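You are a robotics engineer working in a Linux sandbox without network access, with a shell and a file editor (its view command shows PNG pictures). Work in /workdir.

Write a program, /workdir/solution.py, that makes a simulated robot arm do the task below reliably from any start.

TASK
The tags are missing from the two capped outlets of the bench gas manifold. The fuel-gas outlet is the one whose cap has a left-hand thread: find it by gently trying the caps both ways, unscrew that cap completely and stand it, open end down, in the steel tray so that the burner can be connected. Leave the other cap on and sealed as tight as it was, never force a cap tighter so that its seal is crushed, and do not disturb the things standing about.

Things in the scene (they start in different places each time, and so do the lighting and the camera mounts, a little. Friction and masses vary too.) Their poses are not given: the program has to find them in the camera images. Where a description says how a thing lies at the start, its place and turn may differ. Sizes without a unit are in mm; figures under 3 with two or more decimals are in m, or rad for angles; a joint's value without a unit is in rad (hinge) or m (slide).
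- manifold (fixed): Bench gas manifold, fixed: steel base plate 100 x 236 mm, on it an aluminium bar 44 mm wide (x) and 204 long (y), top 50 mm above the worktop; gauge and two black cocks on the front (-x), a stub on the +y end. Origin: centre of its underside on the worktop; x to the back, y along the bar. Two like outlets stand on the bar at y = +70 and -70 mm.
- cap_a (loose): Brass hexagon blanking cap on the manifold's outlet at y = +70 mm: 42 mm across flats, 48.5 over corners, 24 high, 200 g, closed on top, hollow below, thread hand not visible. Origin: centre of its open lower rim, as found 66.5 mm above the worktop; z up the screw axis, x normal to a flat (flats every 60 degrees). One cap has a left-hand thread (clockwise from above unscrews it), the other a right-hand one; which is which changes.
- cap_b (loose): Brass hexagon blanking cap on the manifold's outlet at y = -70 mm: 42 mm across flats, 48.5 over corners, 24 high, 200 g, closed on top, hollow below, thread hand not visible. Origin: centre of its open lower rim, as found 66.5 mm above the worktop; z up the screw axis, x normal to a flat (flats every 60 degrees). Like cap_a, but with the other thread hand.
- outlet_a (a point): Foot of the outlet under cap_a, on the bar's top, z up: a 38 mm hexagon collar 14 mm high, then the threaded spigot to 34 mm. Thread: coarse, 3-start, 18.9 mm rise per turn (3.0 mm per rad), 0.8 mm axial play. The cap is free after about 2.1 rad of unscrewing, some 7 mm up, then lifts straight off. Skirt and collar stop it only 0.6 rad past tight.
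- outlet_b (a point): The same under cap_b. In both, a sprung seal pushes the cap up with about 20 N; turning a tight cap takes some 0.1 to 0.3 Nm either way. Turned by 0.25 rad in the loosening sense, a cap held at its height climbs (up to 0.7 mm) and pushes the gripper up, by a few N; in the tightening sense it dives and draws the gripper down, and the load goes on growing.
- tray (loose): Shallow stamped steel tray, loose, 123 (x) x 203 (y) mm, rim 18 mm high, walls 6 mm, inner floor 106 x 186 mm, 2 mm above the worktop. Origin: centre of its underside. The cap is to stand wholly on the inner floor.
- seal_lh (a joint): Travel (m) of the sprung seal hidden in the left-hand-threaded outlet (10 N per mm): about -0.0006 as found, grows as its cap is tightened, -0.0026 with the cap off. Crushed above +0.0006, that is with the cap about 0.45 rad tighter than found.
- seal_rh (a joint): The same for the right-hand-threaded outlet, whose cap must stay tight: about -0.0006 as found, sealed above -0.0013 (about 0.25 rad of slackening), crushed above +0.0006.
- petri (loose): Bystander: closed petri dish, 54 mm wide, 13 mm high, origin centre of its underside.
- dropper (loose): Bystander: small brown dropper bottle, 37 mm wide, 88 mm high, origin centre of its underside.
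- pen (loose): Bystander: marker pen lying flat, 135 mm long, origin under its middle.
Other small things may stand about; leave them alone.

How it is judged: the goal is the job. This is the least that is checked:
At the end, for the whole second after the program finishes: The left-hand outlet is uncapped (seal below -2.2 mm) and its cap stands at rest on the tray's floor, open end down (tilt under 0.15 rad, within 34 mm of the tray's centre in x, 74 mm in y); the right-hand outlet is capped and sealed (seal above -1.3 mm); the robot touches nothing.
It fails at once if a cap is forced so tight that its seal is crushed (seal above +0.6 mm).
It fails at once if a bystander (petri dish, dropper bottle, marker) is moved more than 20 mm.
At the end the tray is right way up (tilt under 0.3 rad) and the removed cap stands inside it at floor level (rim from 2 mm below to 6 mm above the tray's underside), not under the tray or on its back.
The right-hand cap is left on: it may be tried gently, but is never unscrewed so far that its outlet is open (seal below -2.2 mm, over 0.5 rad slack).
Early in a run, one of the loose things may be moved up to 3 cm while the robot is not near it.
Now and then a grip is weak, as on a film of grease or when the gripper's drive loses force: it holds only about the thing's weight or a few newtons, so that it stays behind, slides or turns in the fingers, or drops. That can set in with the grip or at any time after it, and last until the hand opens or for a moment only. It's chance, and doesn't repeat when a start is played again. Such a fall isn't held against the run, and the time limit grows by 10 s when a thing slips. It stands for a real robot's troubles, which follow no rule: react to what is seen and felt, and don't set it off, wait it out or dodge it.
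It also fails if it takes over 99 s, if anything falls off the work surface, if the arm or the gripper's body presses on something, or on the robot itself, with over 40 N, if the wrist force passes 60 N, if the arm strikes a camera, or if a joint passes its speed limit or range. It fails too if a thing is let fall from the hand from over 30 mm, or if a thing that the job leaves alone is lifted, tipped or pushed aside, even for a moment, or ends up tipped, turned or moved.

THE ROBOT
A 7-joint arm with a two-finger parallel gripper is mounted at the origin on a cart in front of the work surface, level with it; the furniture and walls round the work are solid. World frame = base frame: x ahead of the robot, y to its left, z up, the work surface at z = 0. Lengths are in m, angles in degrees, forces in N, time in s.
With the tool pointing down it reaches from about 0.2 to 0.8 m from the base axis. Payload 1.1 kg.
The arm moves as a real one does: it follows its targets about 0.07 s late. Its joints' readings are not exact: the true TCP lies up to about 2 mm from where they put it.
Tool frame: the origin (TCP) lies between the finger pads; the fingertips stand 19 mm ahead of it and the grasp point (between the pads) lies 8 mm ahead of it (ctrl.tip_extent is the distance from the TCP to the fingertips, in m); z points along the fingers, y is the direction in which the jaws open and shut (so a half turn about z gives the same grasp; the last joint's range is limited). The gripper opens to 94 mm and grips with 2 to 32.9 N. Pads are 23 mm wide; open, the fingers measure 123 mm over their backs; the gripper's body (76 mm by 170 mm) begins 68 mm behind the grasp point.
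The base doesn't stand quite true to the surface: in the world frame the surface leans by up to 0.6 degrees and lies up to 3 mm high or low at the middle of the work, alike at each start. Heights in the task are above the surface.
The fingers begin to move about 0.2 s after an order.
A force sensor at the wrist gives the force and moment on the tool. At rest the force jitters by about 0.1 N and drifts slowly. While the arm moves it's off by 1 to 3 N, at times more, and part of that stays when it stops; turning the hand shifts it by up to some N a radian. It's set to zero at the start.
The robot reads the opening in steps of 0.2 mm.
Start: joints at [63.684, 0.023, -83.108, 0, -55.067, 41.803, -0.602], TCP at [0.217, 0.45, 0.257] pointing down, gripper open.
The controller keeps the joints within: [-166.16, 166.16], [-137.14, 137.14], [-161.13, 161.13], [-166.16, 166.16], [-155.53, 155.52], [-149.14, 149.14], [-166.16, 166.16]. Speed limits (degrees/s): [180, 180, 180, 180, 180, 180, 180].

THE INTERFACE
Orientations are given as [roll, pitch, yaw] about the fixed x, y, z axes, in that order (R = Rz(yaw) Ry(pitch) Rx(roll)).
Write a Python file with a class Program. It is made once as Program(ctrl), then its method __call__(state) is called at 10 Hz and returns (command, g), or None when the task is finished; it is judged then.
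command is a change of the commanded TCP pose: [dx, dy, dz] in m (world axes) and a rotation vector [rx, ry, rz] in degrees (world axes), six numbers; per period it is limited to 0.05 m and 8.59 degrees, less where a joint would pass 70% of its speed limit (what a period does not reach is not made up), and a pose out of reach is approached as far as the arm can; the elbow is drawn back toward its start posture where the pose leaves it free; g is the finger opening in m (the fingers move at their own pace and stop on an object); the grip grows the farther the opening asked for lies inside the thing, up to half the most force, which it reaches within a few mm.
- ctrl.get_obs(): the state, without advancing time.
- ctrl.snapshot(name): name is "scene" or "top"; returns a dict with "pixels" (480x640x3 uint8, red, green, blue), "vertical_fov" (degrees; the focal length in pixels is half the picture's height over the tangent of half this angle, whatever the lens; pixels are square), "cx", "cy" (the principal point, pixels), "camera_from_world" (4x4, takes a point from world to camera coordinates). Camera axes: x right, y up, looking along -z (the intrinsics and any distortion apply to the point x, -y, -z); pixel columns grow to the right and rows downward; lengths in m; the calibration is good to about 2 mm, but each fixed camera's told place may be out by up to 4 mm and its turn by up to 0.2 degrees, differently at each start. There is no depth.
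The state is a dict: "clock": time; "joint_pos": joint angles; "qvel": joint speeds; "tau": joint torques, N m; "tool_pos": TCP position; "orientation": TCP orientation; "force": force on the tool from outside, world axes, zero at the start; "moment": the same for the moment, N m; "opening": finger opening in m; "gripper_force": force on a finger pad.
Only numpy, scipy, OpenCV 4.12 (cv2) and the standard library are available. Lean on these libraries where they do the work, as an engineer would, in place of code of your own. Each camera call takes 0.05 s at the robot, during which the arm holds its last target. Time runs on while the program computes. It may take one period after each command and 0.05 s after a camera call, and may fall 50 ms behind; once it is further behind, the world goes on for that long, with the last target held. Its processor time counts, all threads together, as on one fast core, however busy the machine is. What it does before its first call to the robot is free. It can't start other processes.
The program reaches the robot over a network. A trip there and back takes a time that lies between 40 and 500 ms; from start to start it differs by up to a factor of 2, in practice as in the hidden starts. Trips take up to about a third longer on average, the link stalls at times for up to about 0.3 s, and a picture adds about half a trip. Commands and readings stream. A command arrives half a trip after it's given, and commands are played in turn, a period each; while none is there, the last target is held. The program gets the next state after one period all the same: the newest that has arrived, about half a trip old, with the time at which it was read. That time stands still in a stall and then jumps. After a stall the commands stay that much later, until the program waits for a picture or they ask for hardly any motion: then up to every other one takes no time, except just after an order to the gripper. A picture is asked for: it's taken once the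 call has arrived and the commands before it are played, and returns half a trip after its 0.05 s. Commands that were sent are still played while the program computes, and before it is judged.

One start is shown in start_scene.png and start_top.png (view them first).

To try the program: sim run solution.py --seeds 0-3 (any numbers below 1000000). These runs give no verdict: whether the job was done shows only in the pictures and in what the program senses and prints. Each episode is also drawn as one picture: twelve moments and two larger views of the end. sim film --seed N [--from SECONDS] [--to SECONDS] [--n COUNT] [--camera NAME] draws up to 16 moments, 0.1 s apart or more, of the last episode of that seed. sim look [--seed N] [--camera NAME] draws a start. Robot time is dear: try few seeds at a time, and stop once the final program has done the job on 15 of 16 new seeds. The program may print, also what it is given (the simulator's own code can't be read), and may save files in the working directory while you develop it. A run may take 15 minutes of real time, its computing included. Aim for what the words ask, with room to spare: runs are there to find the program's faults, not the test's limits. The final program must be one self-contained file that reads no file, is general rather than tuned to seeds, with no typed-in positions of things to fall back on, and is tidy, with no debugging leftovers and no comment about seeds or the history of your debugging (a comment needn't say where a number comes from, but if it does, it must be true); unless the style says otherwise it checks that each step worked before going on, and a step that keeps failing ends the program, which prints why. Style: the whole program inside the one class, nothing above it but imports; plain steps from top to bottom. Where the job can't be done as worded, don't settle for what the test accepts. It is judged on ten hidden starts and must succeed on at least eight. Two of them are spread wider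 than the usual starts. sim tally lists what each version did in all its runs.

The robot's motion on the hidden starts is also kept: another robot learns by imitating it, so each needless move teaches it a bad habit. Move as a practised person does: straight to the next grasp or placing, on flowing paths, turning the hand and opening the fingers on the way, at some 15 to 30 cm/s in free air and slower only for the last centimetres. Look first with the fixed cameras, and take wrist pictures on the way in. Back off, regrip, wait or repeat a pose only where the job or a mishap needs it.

View /workdir/start_scene.png

View /workdir/start_top.png

```bash
cd /workdir; ls -la; sim --help; sim run --help; sim look --help; sim film --help; nproc; python3 -c "import cv2,scipy;print(cv2.__version__,scipy.__version__)"
```

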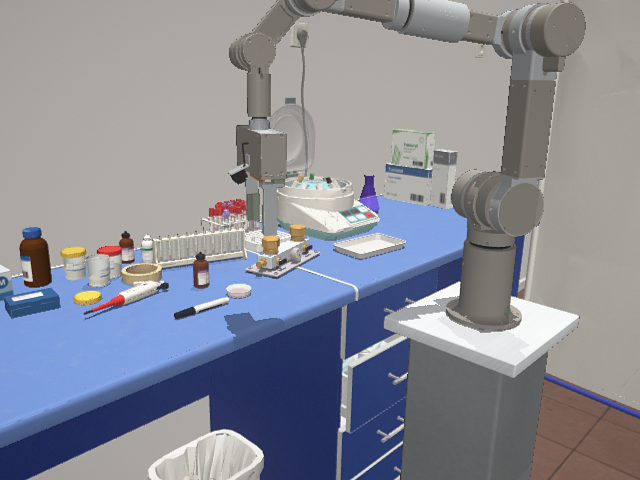

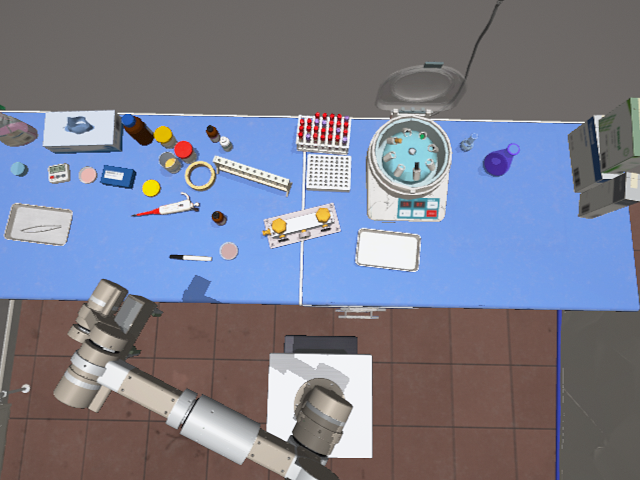

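```text
total 780
drwxr-xr-x  3 agent agent   4096 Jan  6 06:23 .
drwxr-xr-x 23 root  root    4096 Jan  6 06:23 ..
drwxr-xr-x  2 agent agent   4096 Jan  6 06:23 pics
-rw-r--r--  1 agent agent 391335 Jan  1  1970 start_scene.png
-rw-r--r--  1 agent agent 389944 Jan  1  1970 start_top.png
usage: sim [-h] {run,look,film,tally} ...

positional arguments:
  {run,look,film,tally}

options:
  -h, --help            show this help message and exit
usage: sim run [-h] [--seeds SEEDS] [--film] program

positional arguments:
  program

options:
  -h, --help     show this help message and exit
  --seeds SEEDS
  --film
usage: sim look [-h] [--seed SEED] [--camera CAMERA]

options:
  -h, --help       show this help message and exit
  --seed SEED
  --camera CAMERA
usage: sim film [-h] [--seed SEED] [--from START] [--to STOP] [--n N]
                [--camera CAMERA]

options:
  -h, --help       show this help message and exit
  --seed SEED
  --from START
  --to STOP
  --n N
  --camera CAMERA
4
4.12.0 1.16.1
```

```bash
cd /workdir; for s in 1 2 3; do sim look --seed $s; done; sim look --seed 1 --camera top; sim look --seed 1 --camera wrist; ls -la . pics; sim tally
```

```text
picture: /workdir/pics/look_1.png
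picture: /workdir/pics/look_2.png
picture: /workdir/pics/look_3.png
picture: /workdir/pics/look_4.png
.:
total 780
drwxr-xr-x  3 agent agent   4096 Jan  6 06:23 .
drwxr-xr-x 23 root  root    4096 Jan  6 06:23 ..
drwxr-xr-x  2 agent agent   4096 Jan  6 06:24 pics
-rw-r--r--  1 agent agent 391335 Jan  1  1970 start_scene.png
-rw-r--r--  1 agent agent 389944 Jan  1  1970 start_top.png

pics:
total 1548
drwxr-xr-x 2 agent agent   4096 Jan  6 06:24 .
drwxr-xr-x 3 agent agent   4096 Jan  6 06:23 ..
-rw-r--r-- 1 agent agent 386572 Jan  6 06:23 look_1.png
-rw-r--r-- 1 agent agent 398523 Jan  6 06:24 look_2.png
-rw-r--r-- 1 agent agent 391302 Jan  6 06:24 look_3.png
-rw-r--r-- 1 agent agent 389406 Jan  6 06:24 look_4.png
no runs yet
refused: cameras: scene, top
```

```bash
cd /workdir; mkdir -p data; cat > grab.py <<'E'
import numpy as np, pickle, os, time
class Program:
    def __init__(s, ctrl):
        s.c=ctrl
    def __call__(s, st):
        d={n:s.c.snapshot(n) for n in ("top","scene")}
        d['st']=st
        k=len(os.listdir('/workdir/data'))
        pickle.dump(d,open('/workdir/data/g_%d.pkl'%int(time.time()*1000),'wb'))
        print(st, s.c.tip_extent, [a for a in dir(s.c) if a[0]!='_'])
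        for n in ("top","scene"): print({k:v for k,v in d[n].items() if k!='pixels'})
        return None
E
time sim run grab.py --seeds 0-1; ls data pics
```

View /workdir/pics/look_2.png

View /workdir/pics/look_4.png

```text
seed 0: ran (1.79 s)
  peaks (forces smoothed over 0.04 s; joint_speed as a share of its limit): {'wrist_N': 0.03, 'joint_speed': 0.0}
  printed:
    {'clock': 0.0, 'joint_pos': array([ 6.36837826e+01,  5.58037159e-02, -8.31653278e+01,  5.58500156e-03,
           -5.50796838e+01,  4.18012691e+01, -6.00286398e-01]), 'qvel': array([-0.13766772, -0.05257646, -0.07185809,  0.01209305, -0.00064822,
            0.16082944, -0.00057263]), 'tau': array([-8.89616839e-02, -2.04127428e+01,  1.57998800e+01, -4.49399157e-01,
            1.34636071e+00,  3.55212664e-04,  8.00134682e-03]), 'tool_pos': array([0.21672326, 0.45014184, 0.25668395]), 'orientation': array([ 1.79993385e+02, -1.02020664e-01, -1.15715261e+02]), 'force': array([0., 0., 0.]), 'moment': array([-0.00253442, -0.00163936, -0.00381217]), 'gripper_force': 0.0, 'opening': 0.09405} 0.019 ['PlanningError', 'get_obs', 'snapshot', 'tip_extent']
    {'vertical_fov': 58.898065748305555, 'cx': 322.1029323694149, 'cy': 239.3271064118012, 'camera_from_world': array([[ 0.00400423, -0.99999039, -0.00178395,  0.0288391 ],
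           [ 0.98276233,  0.0036055 ,  0.18483831, -0.523137  ],
           [-0.1848301 , -0.00249334,  0.98276733, -1.2948115 ],
           [ 0.        ,  0.        ,  0.        ,  1.        ]])}
    {'vertical_fov': 45.150039586165846, 'cx': 312.34869100161075, 'cy': 235.31478636298672, 'camera_from_world': array([[-0.74150625, -0.67044484, -0.02592672,  0.36080476],
           [ 0.16094557, -0.21525242,  0.96320451, -0.14657183],
           [-0.65135628,  0.71004937,  0.26751614, -1.24679466],
           [ 0.        ,  0.        ,  0.        ,  1.        ]])}
seed 1: ran (1.9 s)
  peaks (forces smoothed over 0.04 s; joint_speed as a share of its limit): {'wrist_N': 0.03, 'joint_speed': 0.0}
  printed:
    {'clock': 0.0, 'joint_pos': array([ 6.36846254e+01,  5.65760749e-02, -8.31665031e+01,  4.74611479e-03,
           -5.50794458e+01,  4.18034983e+01, -6.01952197e-01]), 'qvel': array([-0.11868465, -0.00436625,  0.17581301,  0.124396  ,  0.01564698,
            0.06229246,  0.03661868]), 'tau': array([-8.77964588e-02, -2.04040724e+01,  1.58040482e+01, -4.39078037e-01,
            1.35408418e+00,  3.68524675e-03,  7.86559195e-03]), 'tool_pos': array([0.21671456, 0.45012836, 0.25666742]), 'orientation': array([ 1.79994173e+02, -1.05967795e-01, -1.15712853e+02]), 'force': array([0., 0., 0.]), 'moment': array([ 0.00376188, -0.00860702,  0.00254647]), 'gripper_force': 0.0, 'opening': 0.09405} 0.019 ['PlanningError', 'get_obs', 'snapshot', 'tip_extent']
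    {'vertical_fov': 58.898065748305555, 'cx': 322.1029323694149, 'cy': 239.3271064118012, 'camera_from_world': array([[-1.91259107e-02, -9.99816874e-01,  6.46648410e-04,
             2.04735533e-02],
           [ 9.86852148e-01, -1.87740766e-02,  1.60531528e-01,
            -4.92312369e-01],
           [-1.60489990e-01,  3.70845804e-03,  9.87030501e-01,
            -1.30418803e+00],
           [ 0.00000000e+00,  0.00000000e+00,  0.00000000e+00,
             1.00000000e+00]])}
    {'vertical_fov': 45.150039586165846, 'cx': 312.34869100161075, 'cy': 235.31478636298672, 'camera_from_world': array([[-0.72410376, -0.6896763 , -0.00451099,  0.40395496],
           [ 0.18360806, -0.19906977,  0.96263145, -0.15592088],
           [-0.66480209,  0.6962168 ,  0.2707773 , -1.24366053],
           [ 0.        ,  0.        ,  0.        ,  1.        ]])}
2 run
data:
g_1799216677264.pkl
g_1799216681456.pkl

pics:
look_1.png
look_2.png
look_3.png
look_4.png

real	0m18.786s
user	0m0.062s
sys	0m0.024s
```

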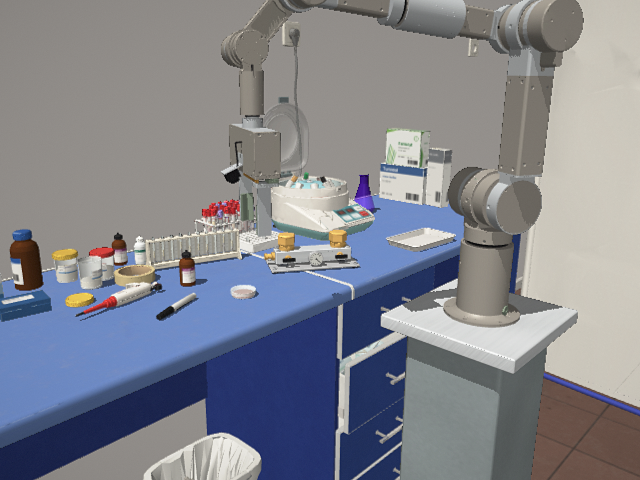

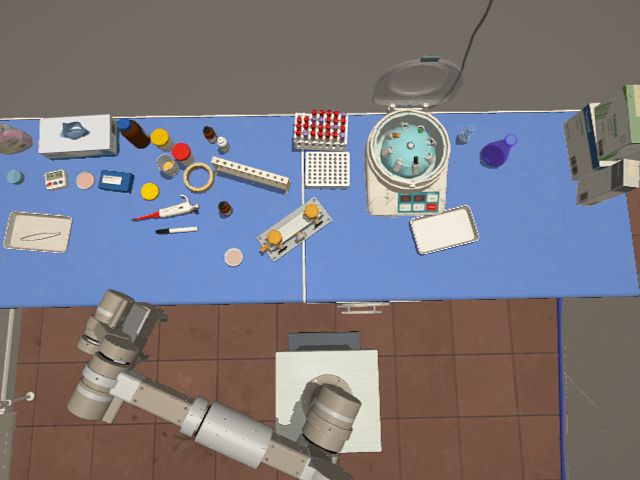

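```bash
cd /workdir; sed -i '/print/d' grab.py; time sim run grab.py --seeds 2-15 | tail -3; cat > v.py <<'E'
import pickle,glob,cv2,numpy as np
D=[pickle.load(open(f,'rb')) for f in sorted(glob.glob('/workdir/data/g_*.pkl'))]
def proj(c,P):
    P=np.atleast_2d(P);T=c['camera_from_world'];q=P@T[:3,:3].T+T[:3,3]
    f=240/np.tan(np.radians(c['vertical_fov']/2))
    return np.c_[c['cx']+f*q[:,0]/-q[:,2],c['cy']-f*q[:,1]/-q[:,2]]
def sheet(ims,n,fn):
    while len(ims)%n: ims.append(ims[0]*0)
    cv2.imwrite(fn,np.vstack([np.hstack(ims[i:i+n]) for i in range(0,len(ims),n)])[...,::-1])
if __name__=='__main__':
    sheet([cv2.resize(d['top']['pixels'][150:310,200:520],None,fx=1.5,fy=1.5,interpolation=cv2.INTER_CUBIC) for d in D],4,'a.png')
    sheet([cv2.resize(d['scene']['pixels'][180:320,170:490],None,fx=1.5,fy=1.5,interpolation=cv2.INTER_CUBIC) for d in D],4,'b.png')
E
python3 v.py
```

View /workdir/a.png

View /workdir/b.png

```text
seed 15: ran (1.69 s)
  peaks (forces smoothed over 0.04 s; joint_speed as a share of its limit): {'wrist_N': 0.03, 'joint_speed': 0.0}
14 run

real	1m30.096s
user	0m0.071s
sys	0m0.039s
```

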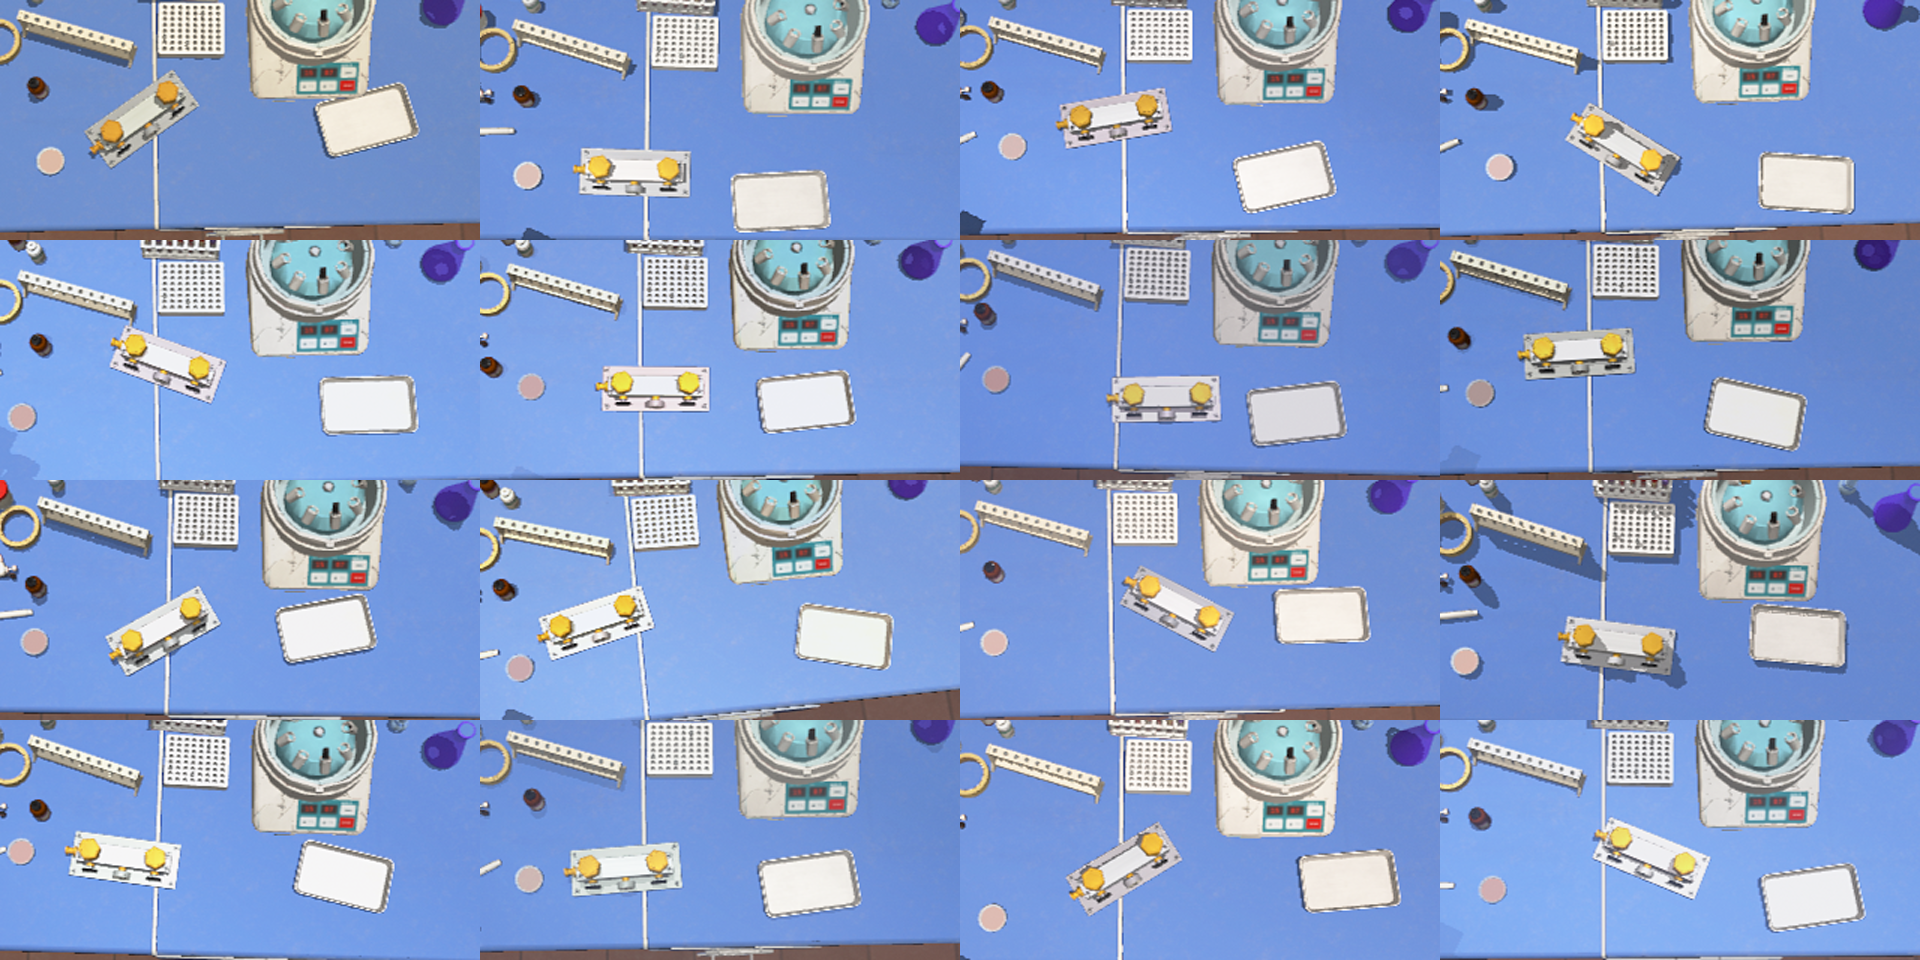

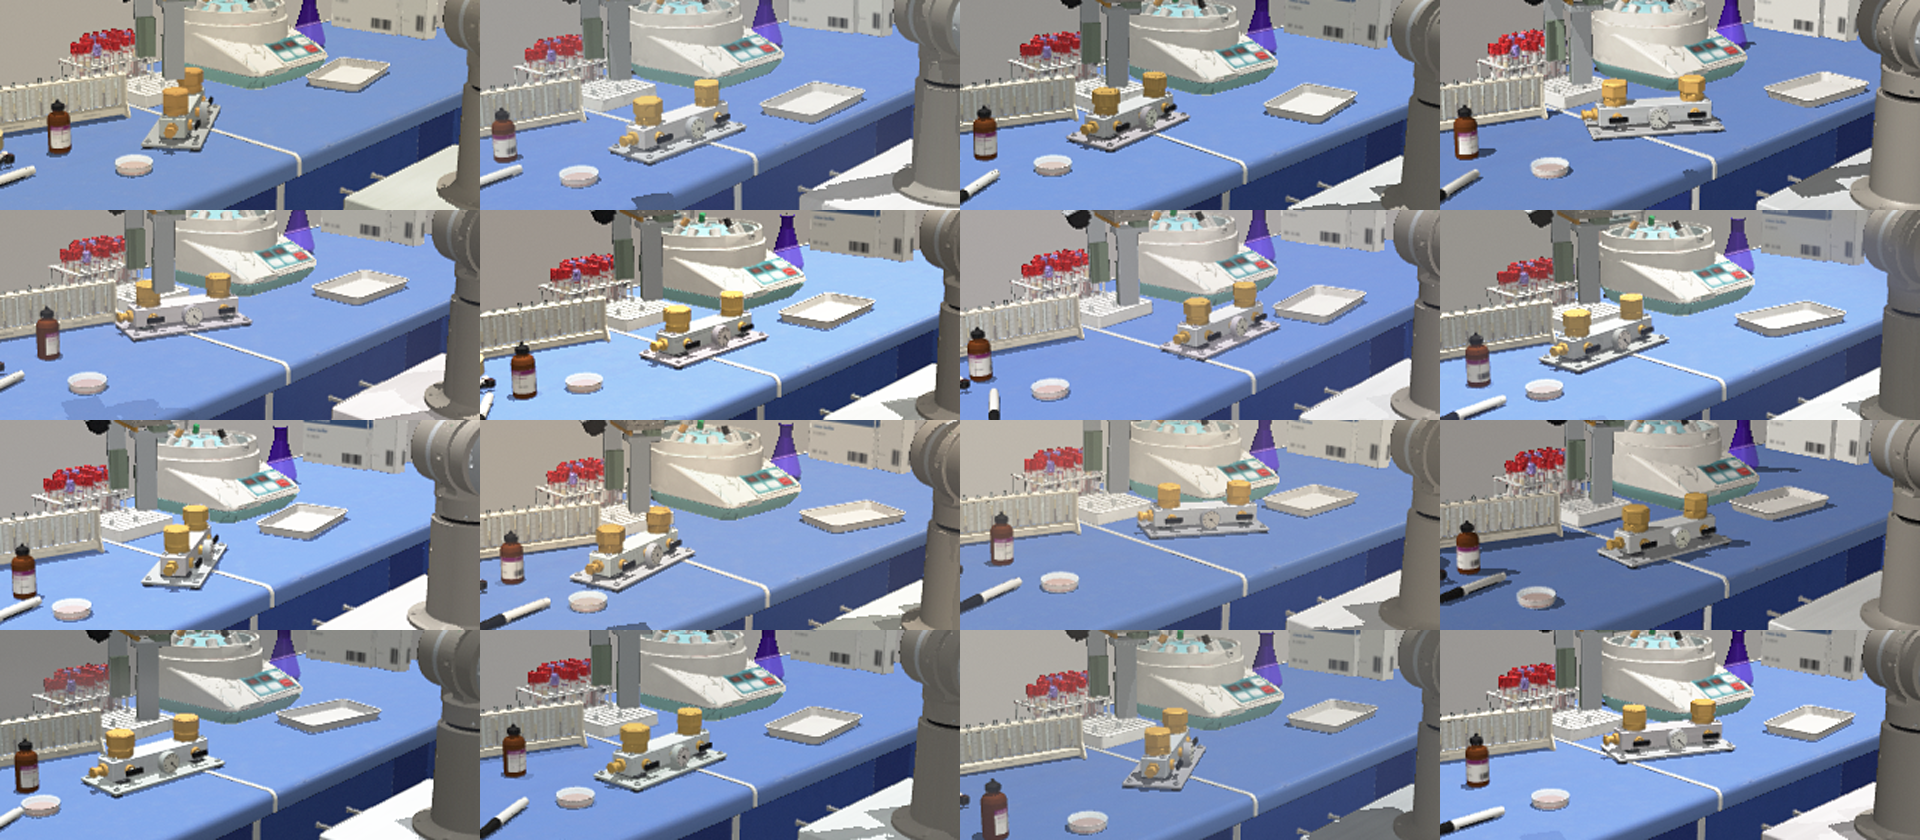

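```bash
cd /workdir; cat > v2.py <<'E'
from v import *
def back(c,uv,z):
    T=np.linalg.inv(c['camera_from_world']);f=240/np.tan(np.radians(c['vertical_fov']/2))
    d=T[:3,:3]@np.array([(uv[0]-c['cx'])/f,-(uv[1]-c['cy'])/f,-1]);return T[:3,3]+d*(z-T[2,3])/d[2]
if __name__=='__main__':
  ims=[]
  for d in D:
    c=d['top'];h=cv2.cvtColor(c['pixels'],cv2.COLOR_RGB2HSV)
    m=cv2.inRange(h,(14,110,110),(34,255,255));m=cv2.morphologyEx(m,cv2.MORPH_OPEN,np.ones((7,7)))
    m[:,:230]=0
    n,l,s,ce=cv2.connectedComponentsWithStats(m)
    print([np.round(back(c,x,.09),3) for x in ce[1:]])
    for x in ce[1:3]:
        u,v=np.round(x).astype(int)
        ims.append(cv2.resize(c['pixels'][v-12:v+12,u-12:u+12],None,fx=10,fy=10,interpolation=cv2.INTER_NEAREST))
        u,v=np.round(proj(d['scene'],back(c,x,.09)-[0,0,.015])[0]).astype(int)
        ims.append(cv2.resize(d['scene']['pixels'][v-15:v+15,u-15:u+15],None,fx=8,fy=8,interpolation=cv2.INTER_NEAREST))
  sheet(ims[:40],8,'a.png')
E
python3 v2.py
```

View /workdir/a.png

```text
[array([0.575, 0.043, 0.09 ]), array([0.494, 0.158, 0.09 ])]
[array([0.448, 0.161, 0.09 ]), array([0.445, 0.022, 0.09 ])]
[array([0.56 , 0.013, 0.09 ]), array([0.538, 0.15 , 0.09 ])]
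[array([0.521, 0.08 , 0.09 ]), array([ 0.443, -0.037,  0.09 ])]
[array([0.586, 0.106, 0.09 ]), array([ 0.533, -0.024,  0.09 ])]
[array([0.492, 0.103, 0.09 ]), array([ 0.489, -0.035,  0.09 ])]
[array([0.452, 0.03 , 0.09 ]), array([ 0.458, -0.11 ,  0.09 ])]
[array([0.558, 0.02 , 0.09 ]), array([0.551, 0.159, 0.09 ])]
[array([0.522, 0.019, 0.09 ]), array([0.451, 0.139, 0.09 ])]
[array([0.537, 0.088, 0.09 ]), array([0.507, 0.223, 0.09 ])]
[array([ 0.56 , -0.016,  0.09 ]), array([ 0.492, -0.138,  0.09 ])]
[array([0.473, 0.1  , 0.09 ]), array([ 0.458, -0.038,  0.09 ])]
[array([0.512, 0.21 , 0.09 ]), array([0.497, 0.07 , 0.09 ])]
[array([0.476, 0.038, 0.09 ]), array([0.467, 0.177, 0.09 ])]
[array([0.539, 0.006, 0.09 ]), array([0.466, 0.125, 0.09 ])]
[array([0.538, 0.031, 0.09 ]), array([ 0.482, -0.098,  0.09 ])]
```

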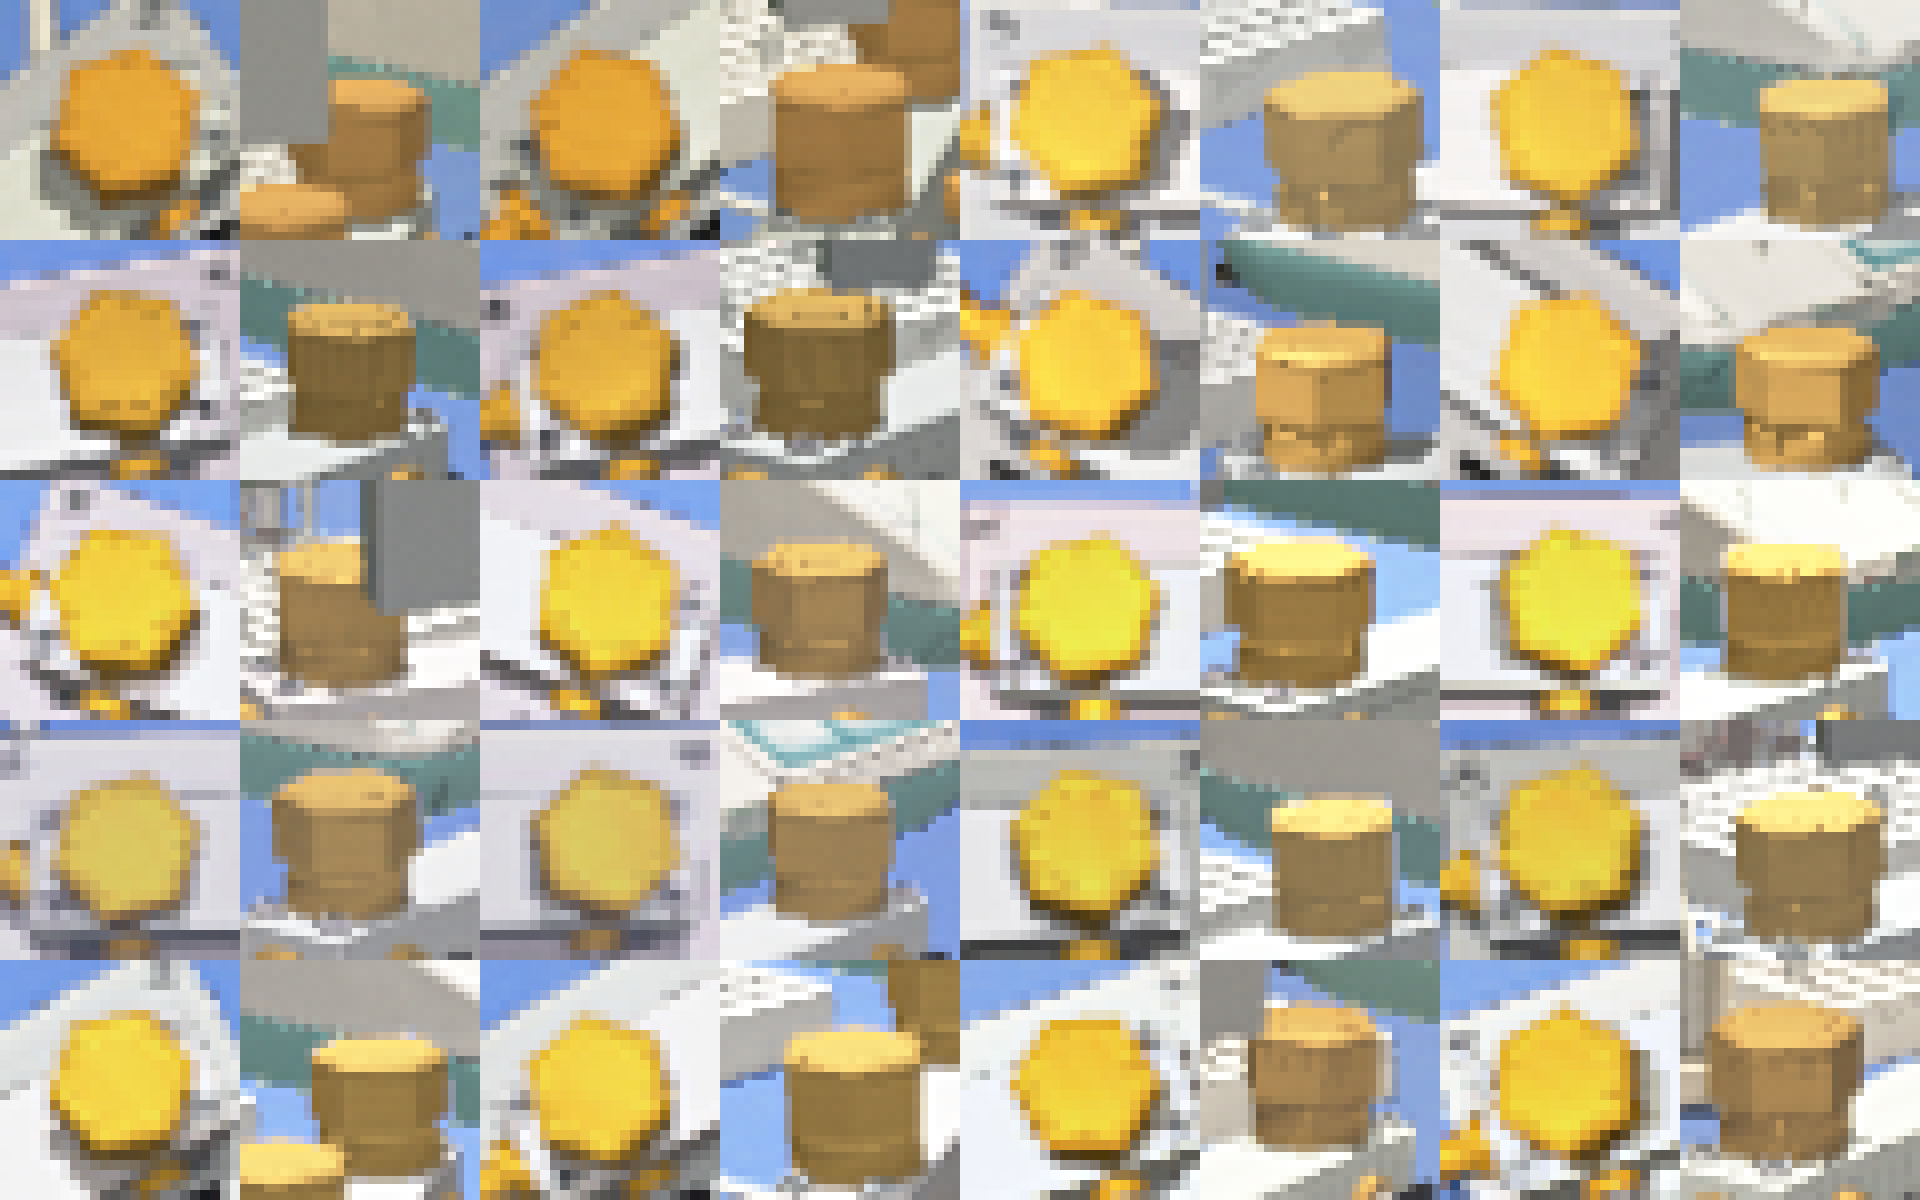

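```bash
cd /workdir; cat > vis.py <<'E'
import cv2, numpy as np
from scipy.optimize import least_squares
class V:
    CAP_FLATS, CAP_HEIGHT, CAP_RIM = 0.042, 0.024, 0.0665
    @staticmethod
    def project(shot, points):
        pose = shot["camera_from_world"]
        local = np.asarray(points) @ pose[:3, :3].T + pose[:3, 3]
        focal = 240 / np.tan(np.radians(shot["vertical_fov"] / 2))
        return [shot["cx"], shot["cy"]] + focal * local[..., :2] * [1, -1] / -local[..., 2:]
    def plan(self, shot, z, lo, hi, step):
        xs,ys=np.arange(lo[0],hi[0],step),np.arange(lo[1],hi[1],step)
        grid=np.stack(np.meshgrid(xs,ys,[z],indexing='ij'),-1)[:,:,0]
        uv=self.project(shot,grid).astype(np.float32)
        return cv2.remap(shot['pixels'],uv,None,cv2.INTER_LINEAR),grid[...,:2]
    def fit_cap(self, shot, xy, rim):
        top=rim+self.CAP_HEIGHT
        u,v=self.project(shot,[*xy,top])
        cols,rows=np.meshgrid(np.arange(-11,12)+int(u),np.arange(-11,12)+int(v))
        near=np.hypot(cols-u,rows-v)<10.5
        px=np.c_[cols[near],rows[near]]
        rgb=shot['pixels'][rows[near],cols[near]].astype(float)
        seen=np.maximum(rgb[:,0]-rgb[:,2],0)
        def cover(p,z):
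            a=p[2]+np.radians(np.arange(30,390,60))
            c=self.project(shot,np.c_[p[0]+p[3]*np.cos(a),p[1]+p[3]*np.sin(a),np.full(6,z)])
            e=np.roll(c,-1,0)-c
            n=np.c_[e[:,1],-e[:,0]]/np.hypot(*e.T)[:,None]
            inside=(px@n.T-(c*n).sum(1)).min(1)
            return 1/(1+np.exp(-inside/0.28))
        def res(p):
            t=cover(p,top-.002); s=np.maximum(t,cover(p,rim))-t
            A=np.c_[t,t*(px[:,0]-u),t*(px[:,1]-v),s,1-t-s]
            return A@np.linalg.lstsq(A,seen,rcond=None)[0]-seen
        fits=[least_squares(res,[*xy,a,.02425],x_scale=[.001,.001,.05,.001],loss='soft_l1',f_scale=15,max_nfev=15) for a in np.radians([0,20,40])]
        return min(fits,key=lambda f:f.cost),fits
E
cat > v3.py <<'E'
from v2 import *
from vis import V
import time
V=V();ims=[]
for d in D:
    c=d['top'];h=cv2.cvtColor(c['pixels'],cv2.COLOR_RGB2HSV)
    m=cv2.inRange(h,(14,110,110),(34,255,255));m=cv2.morphologyEx(m,cv2.MORPH_OPEN,np.ones((7,7)))
    m[:,:230]=0
    n,l,s,ce=cv2.connectedComponentsWithStats(m)
    P=[]
    for x in sorted(ce[1:3],key=lambda x:x[0]):
        t=time.time();f,fs=V.fit_cap(c,back(c,x,.09)[:2],.0665);p=f.x;P.append(p)
        u,v=np.round(x).astype(int)
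        im=cv2.resize(c['pixels'][v-12:v+12,u-12:u+12],None,fx=10,fy=10,interpolation=cv2.INTER_NEAREST)
        a=p[2]+np.radians(np.arange(30,390,60))
        q=proj(c,np.c_[p[0]+p[3]*np.cos(a),p[1]+p[3]*np.sin(a),np.full(6,.0885)])
        cv2.polylines(im,[((q-[u-12,v-12]+.5)*10).astype(np.int32)],True,(255,0,0));ims.append(im)
    yaw=np.degrees(np.arctan2(*(P[0]-P[1])[[1,0]]))-90
    print('dist %.1f yaw %.1f'%(np.hypot(*(P[0]-P[1])[:2])*1e3,yaw),[('%.1f rel %.1f r %.1f'%(np.degrees(p[2])%60,(np.degrees(p[2])-yaw)%60,p[3]*1e3)) for p in P],round(time.time()-t,3),np.round([np.degrees(g.x[2])%60 for g in fs],1))
sheet(ims,8,'a.png')
E
python3 v3.py
```

View /workdir/a.png

```text
dist 139.7 yaw 34.7 ['48.4 rel 13.7 r 23.4', '16.7 rel 42.0 r 23.5'] 0.151 [16.7 16.7 16.7]
dist 140.2 yaw -1.5 ['11.8 rel 13.3 r 23.6', '40.5 rel 42.0 r 23.5'] 0.216 [40.5 40.5 40.5]
dist 140.2 yaw 8.7 ['22.3 rel 13.5 r 23.3', '50.6 rel 41.8 r 23.5'] 0.209 [50.6 14.9 50.6]
dist 140.2 yaw -33.2 ['39.3 rel 12.5 r 23.8', '8.8 rel 42.0 r 23.7'] 0.236 [8.8 8.8 8.8]
dist 139.7 yaw -21.7 ['50.6 rel 12.3 r 23.6', '20.2 rel 41.9 r 23.3'] 0.285 [20.2 20.2 20.2]
dist 139.2 yaw -1.4 ['11.8 rel 13.2 r 24.4', '39.7 rel 41.1 r 24.2'] 0.19 [39.7 39.2 39.2]
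dist 140.1 yaw 2.2 ['14.6 rel 12.5 r 23.2', '44.6 rel 42.4 r 23.3'] 0.202 [44.7 44.3 44.6]
dist 139.9 yaw 2.9 ['16.2 rel 13.3 r 24.0', '45.4 rel 42.4 r 24.0'] 0.181 [45.4 45.4 45.4]
dist 140.0 yaw 29.9 ['42.8 rel 12.9 r 23.6', '11.3 rel 41.3 r 23.7'] 0.206 [11.3 11.3 11.8]
dist 140.1 yaw 12.1 ['24.5 rel 12.5 r 23.8', '54.8 rel 42.8 r 23.8'] 0.27 [54.8 54.8 54.8]
dist 139.9 yaw -29.3 ['43.5 rel 12.8 r 24.0', '12.4 rel 41.6 r 24.0'] 0.242 [12.4 12.4 12.4]
dist 139.8 yaw -6.3 ['7.9 rel 14.2 r 23.3', '35.7 rel 42.0 r 23.4'] 0.204 [35.7 35.7 35.7]
dist 140.6 yaw -6.7 ['7.2 rel 13.9 r 23.6', '34.4 rel 41.1 r 24.1'] 0.25 [34.4 34.4 34.4]
dist 140.2 yaw 3.4 ['15.3 rel 11.9 r 23.4', '44.6 rel 41.3 r 23.5'] 0.198 [44.6 44.6 44.6]
dist 140.1 yaw 31.3 ['44.8 rel 13.5 r 23.3', '12.1 rel 40.8 r 23.6'] 0.279 [13.1 12.1 13.1]
dist 139.8 yaw -23.1 ['48.3 rel 11.4 r 24.0', '17.7 rel 40.7 r 24.0'] 0.197 [17.7 17.7 17.7]
```

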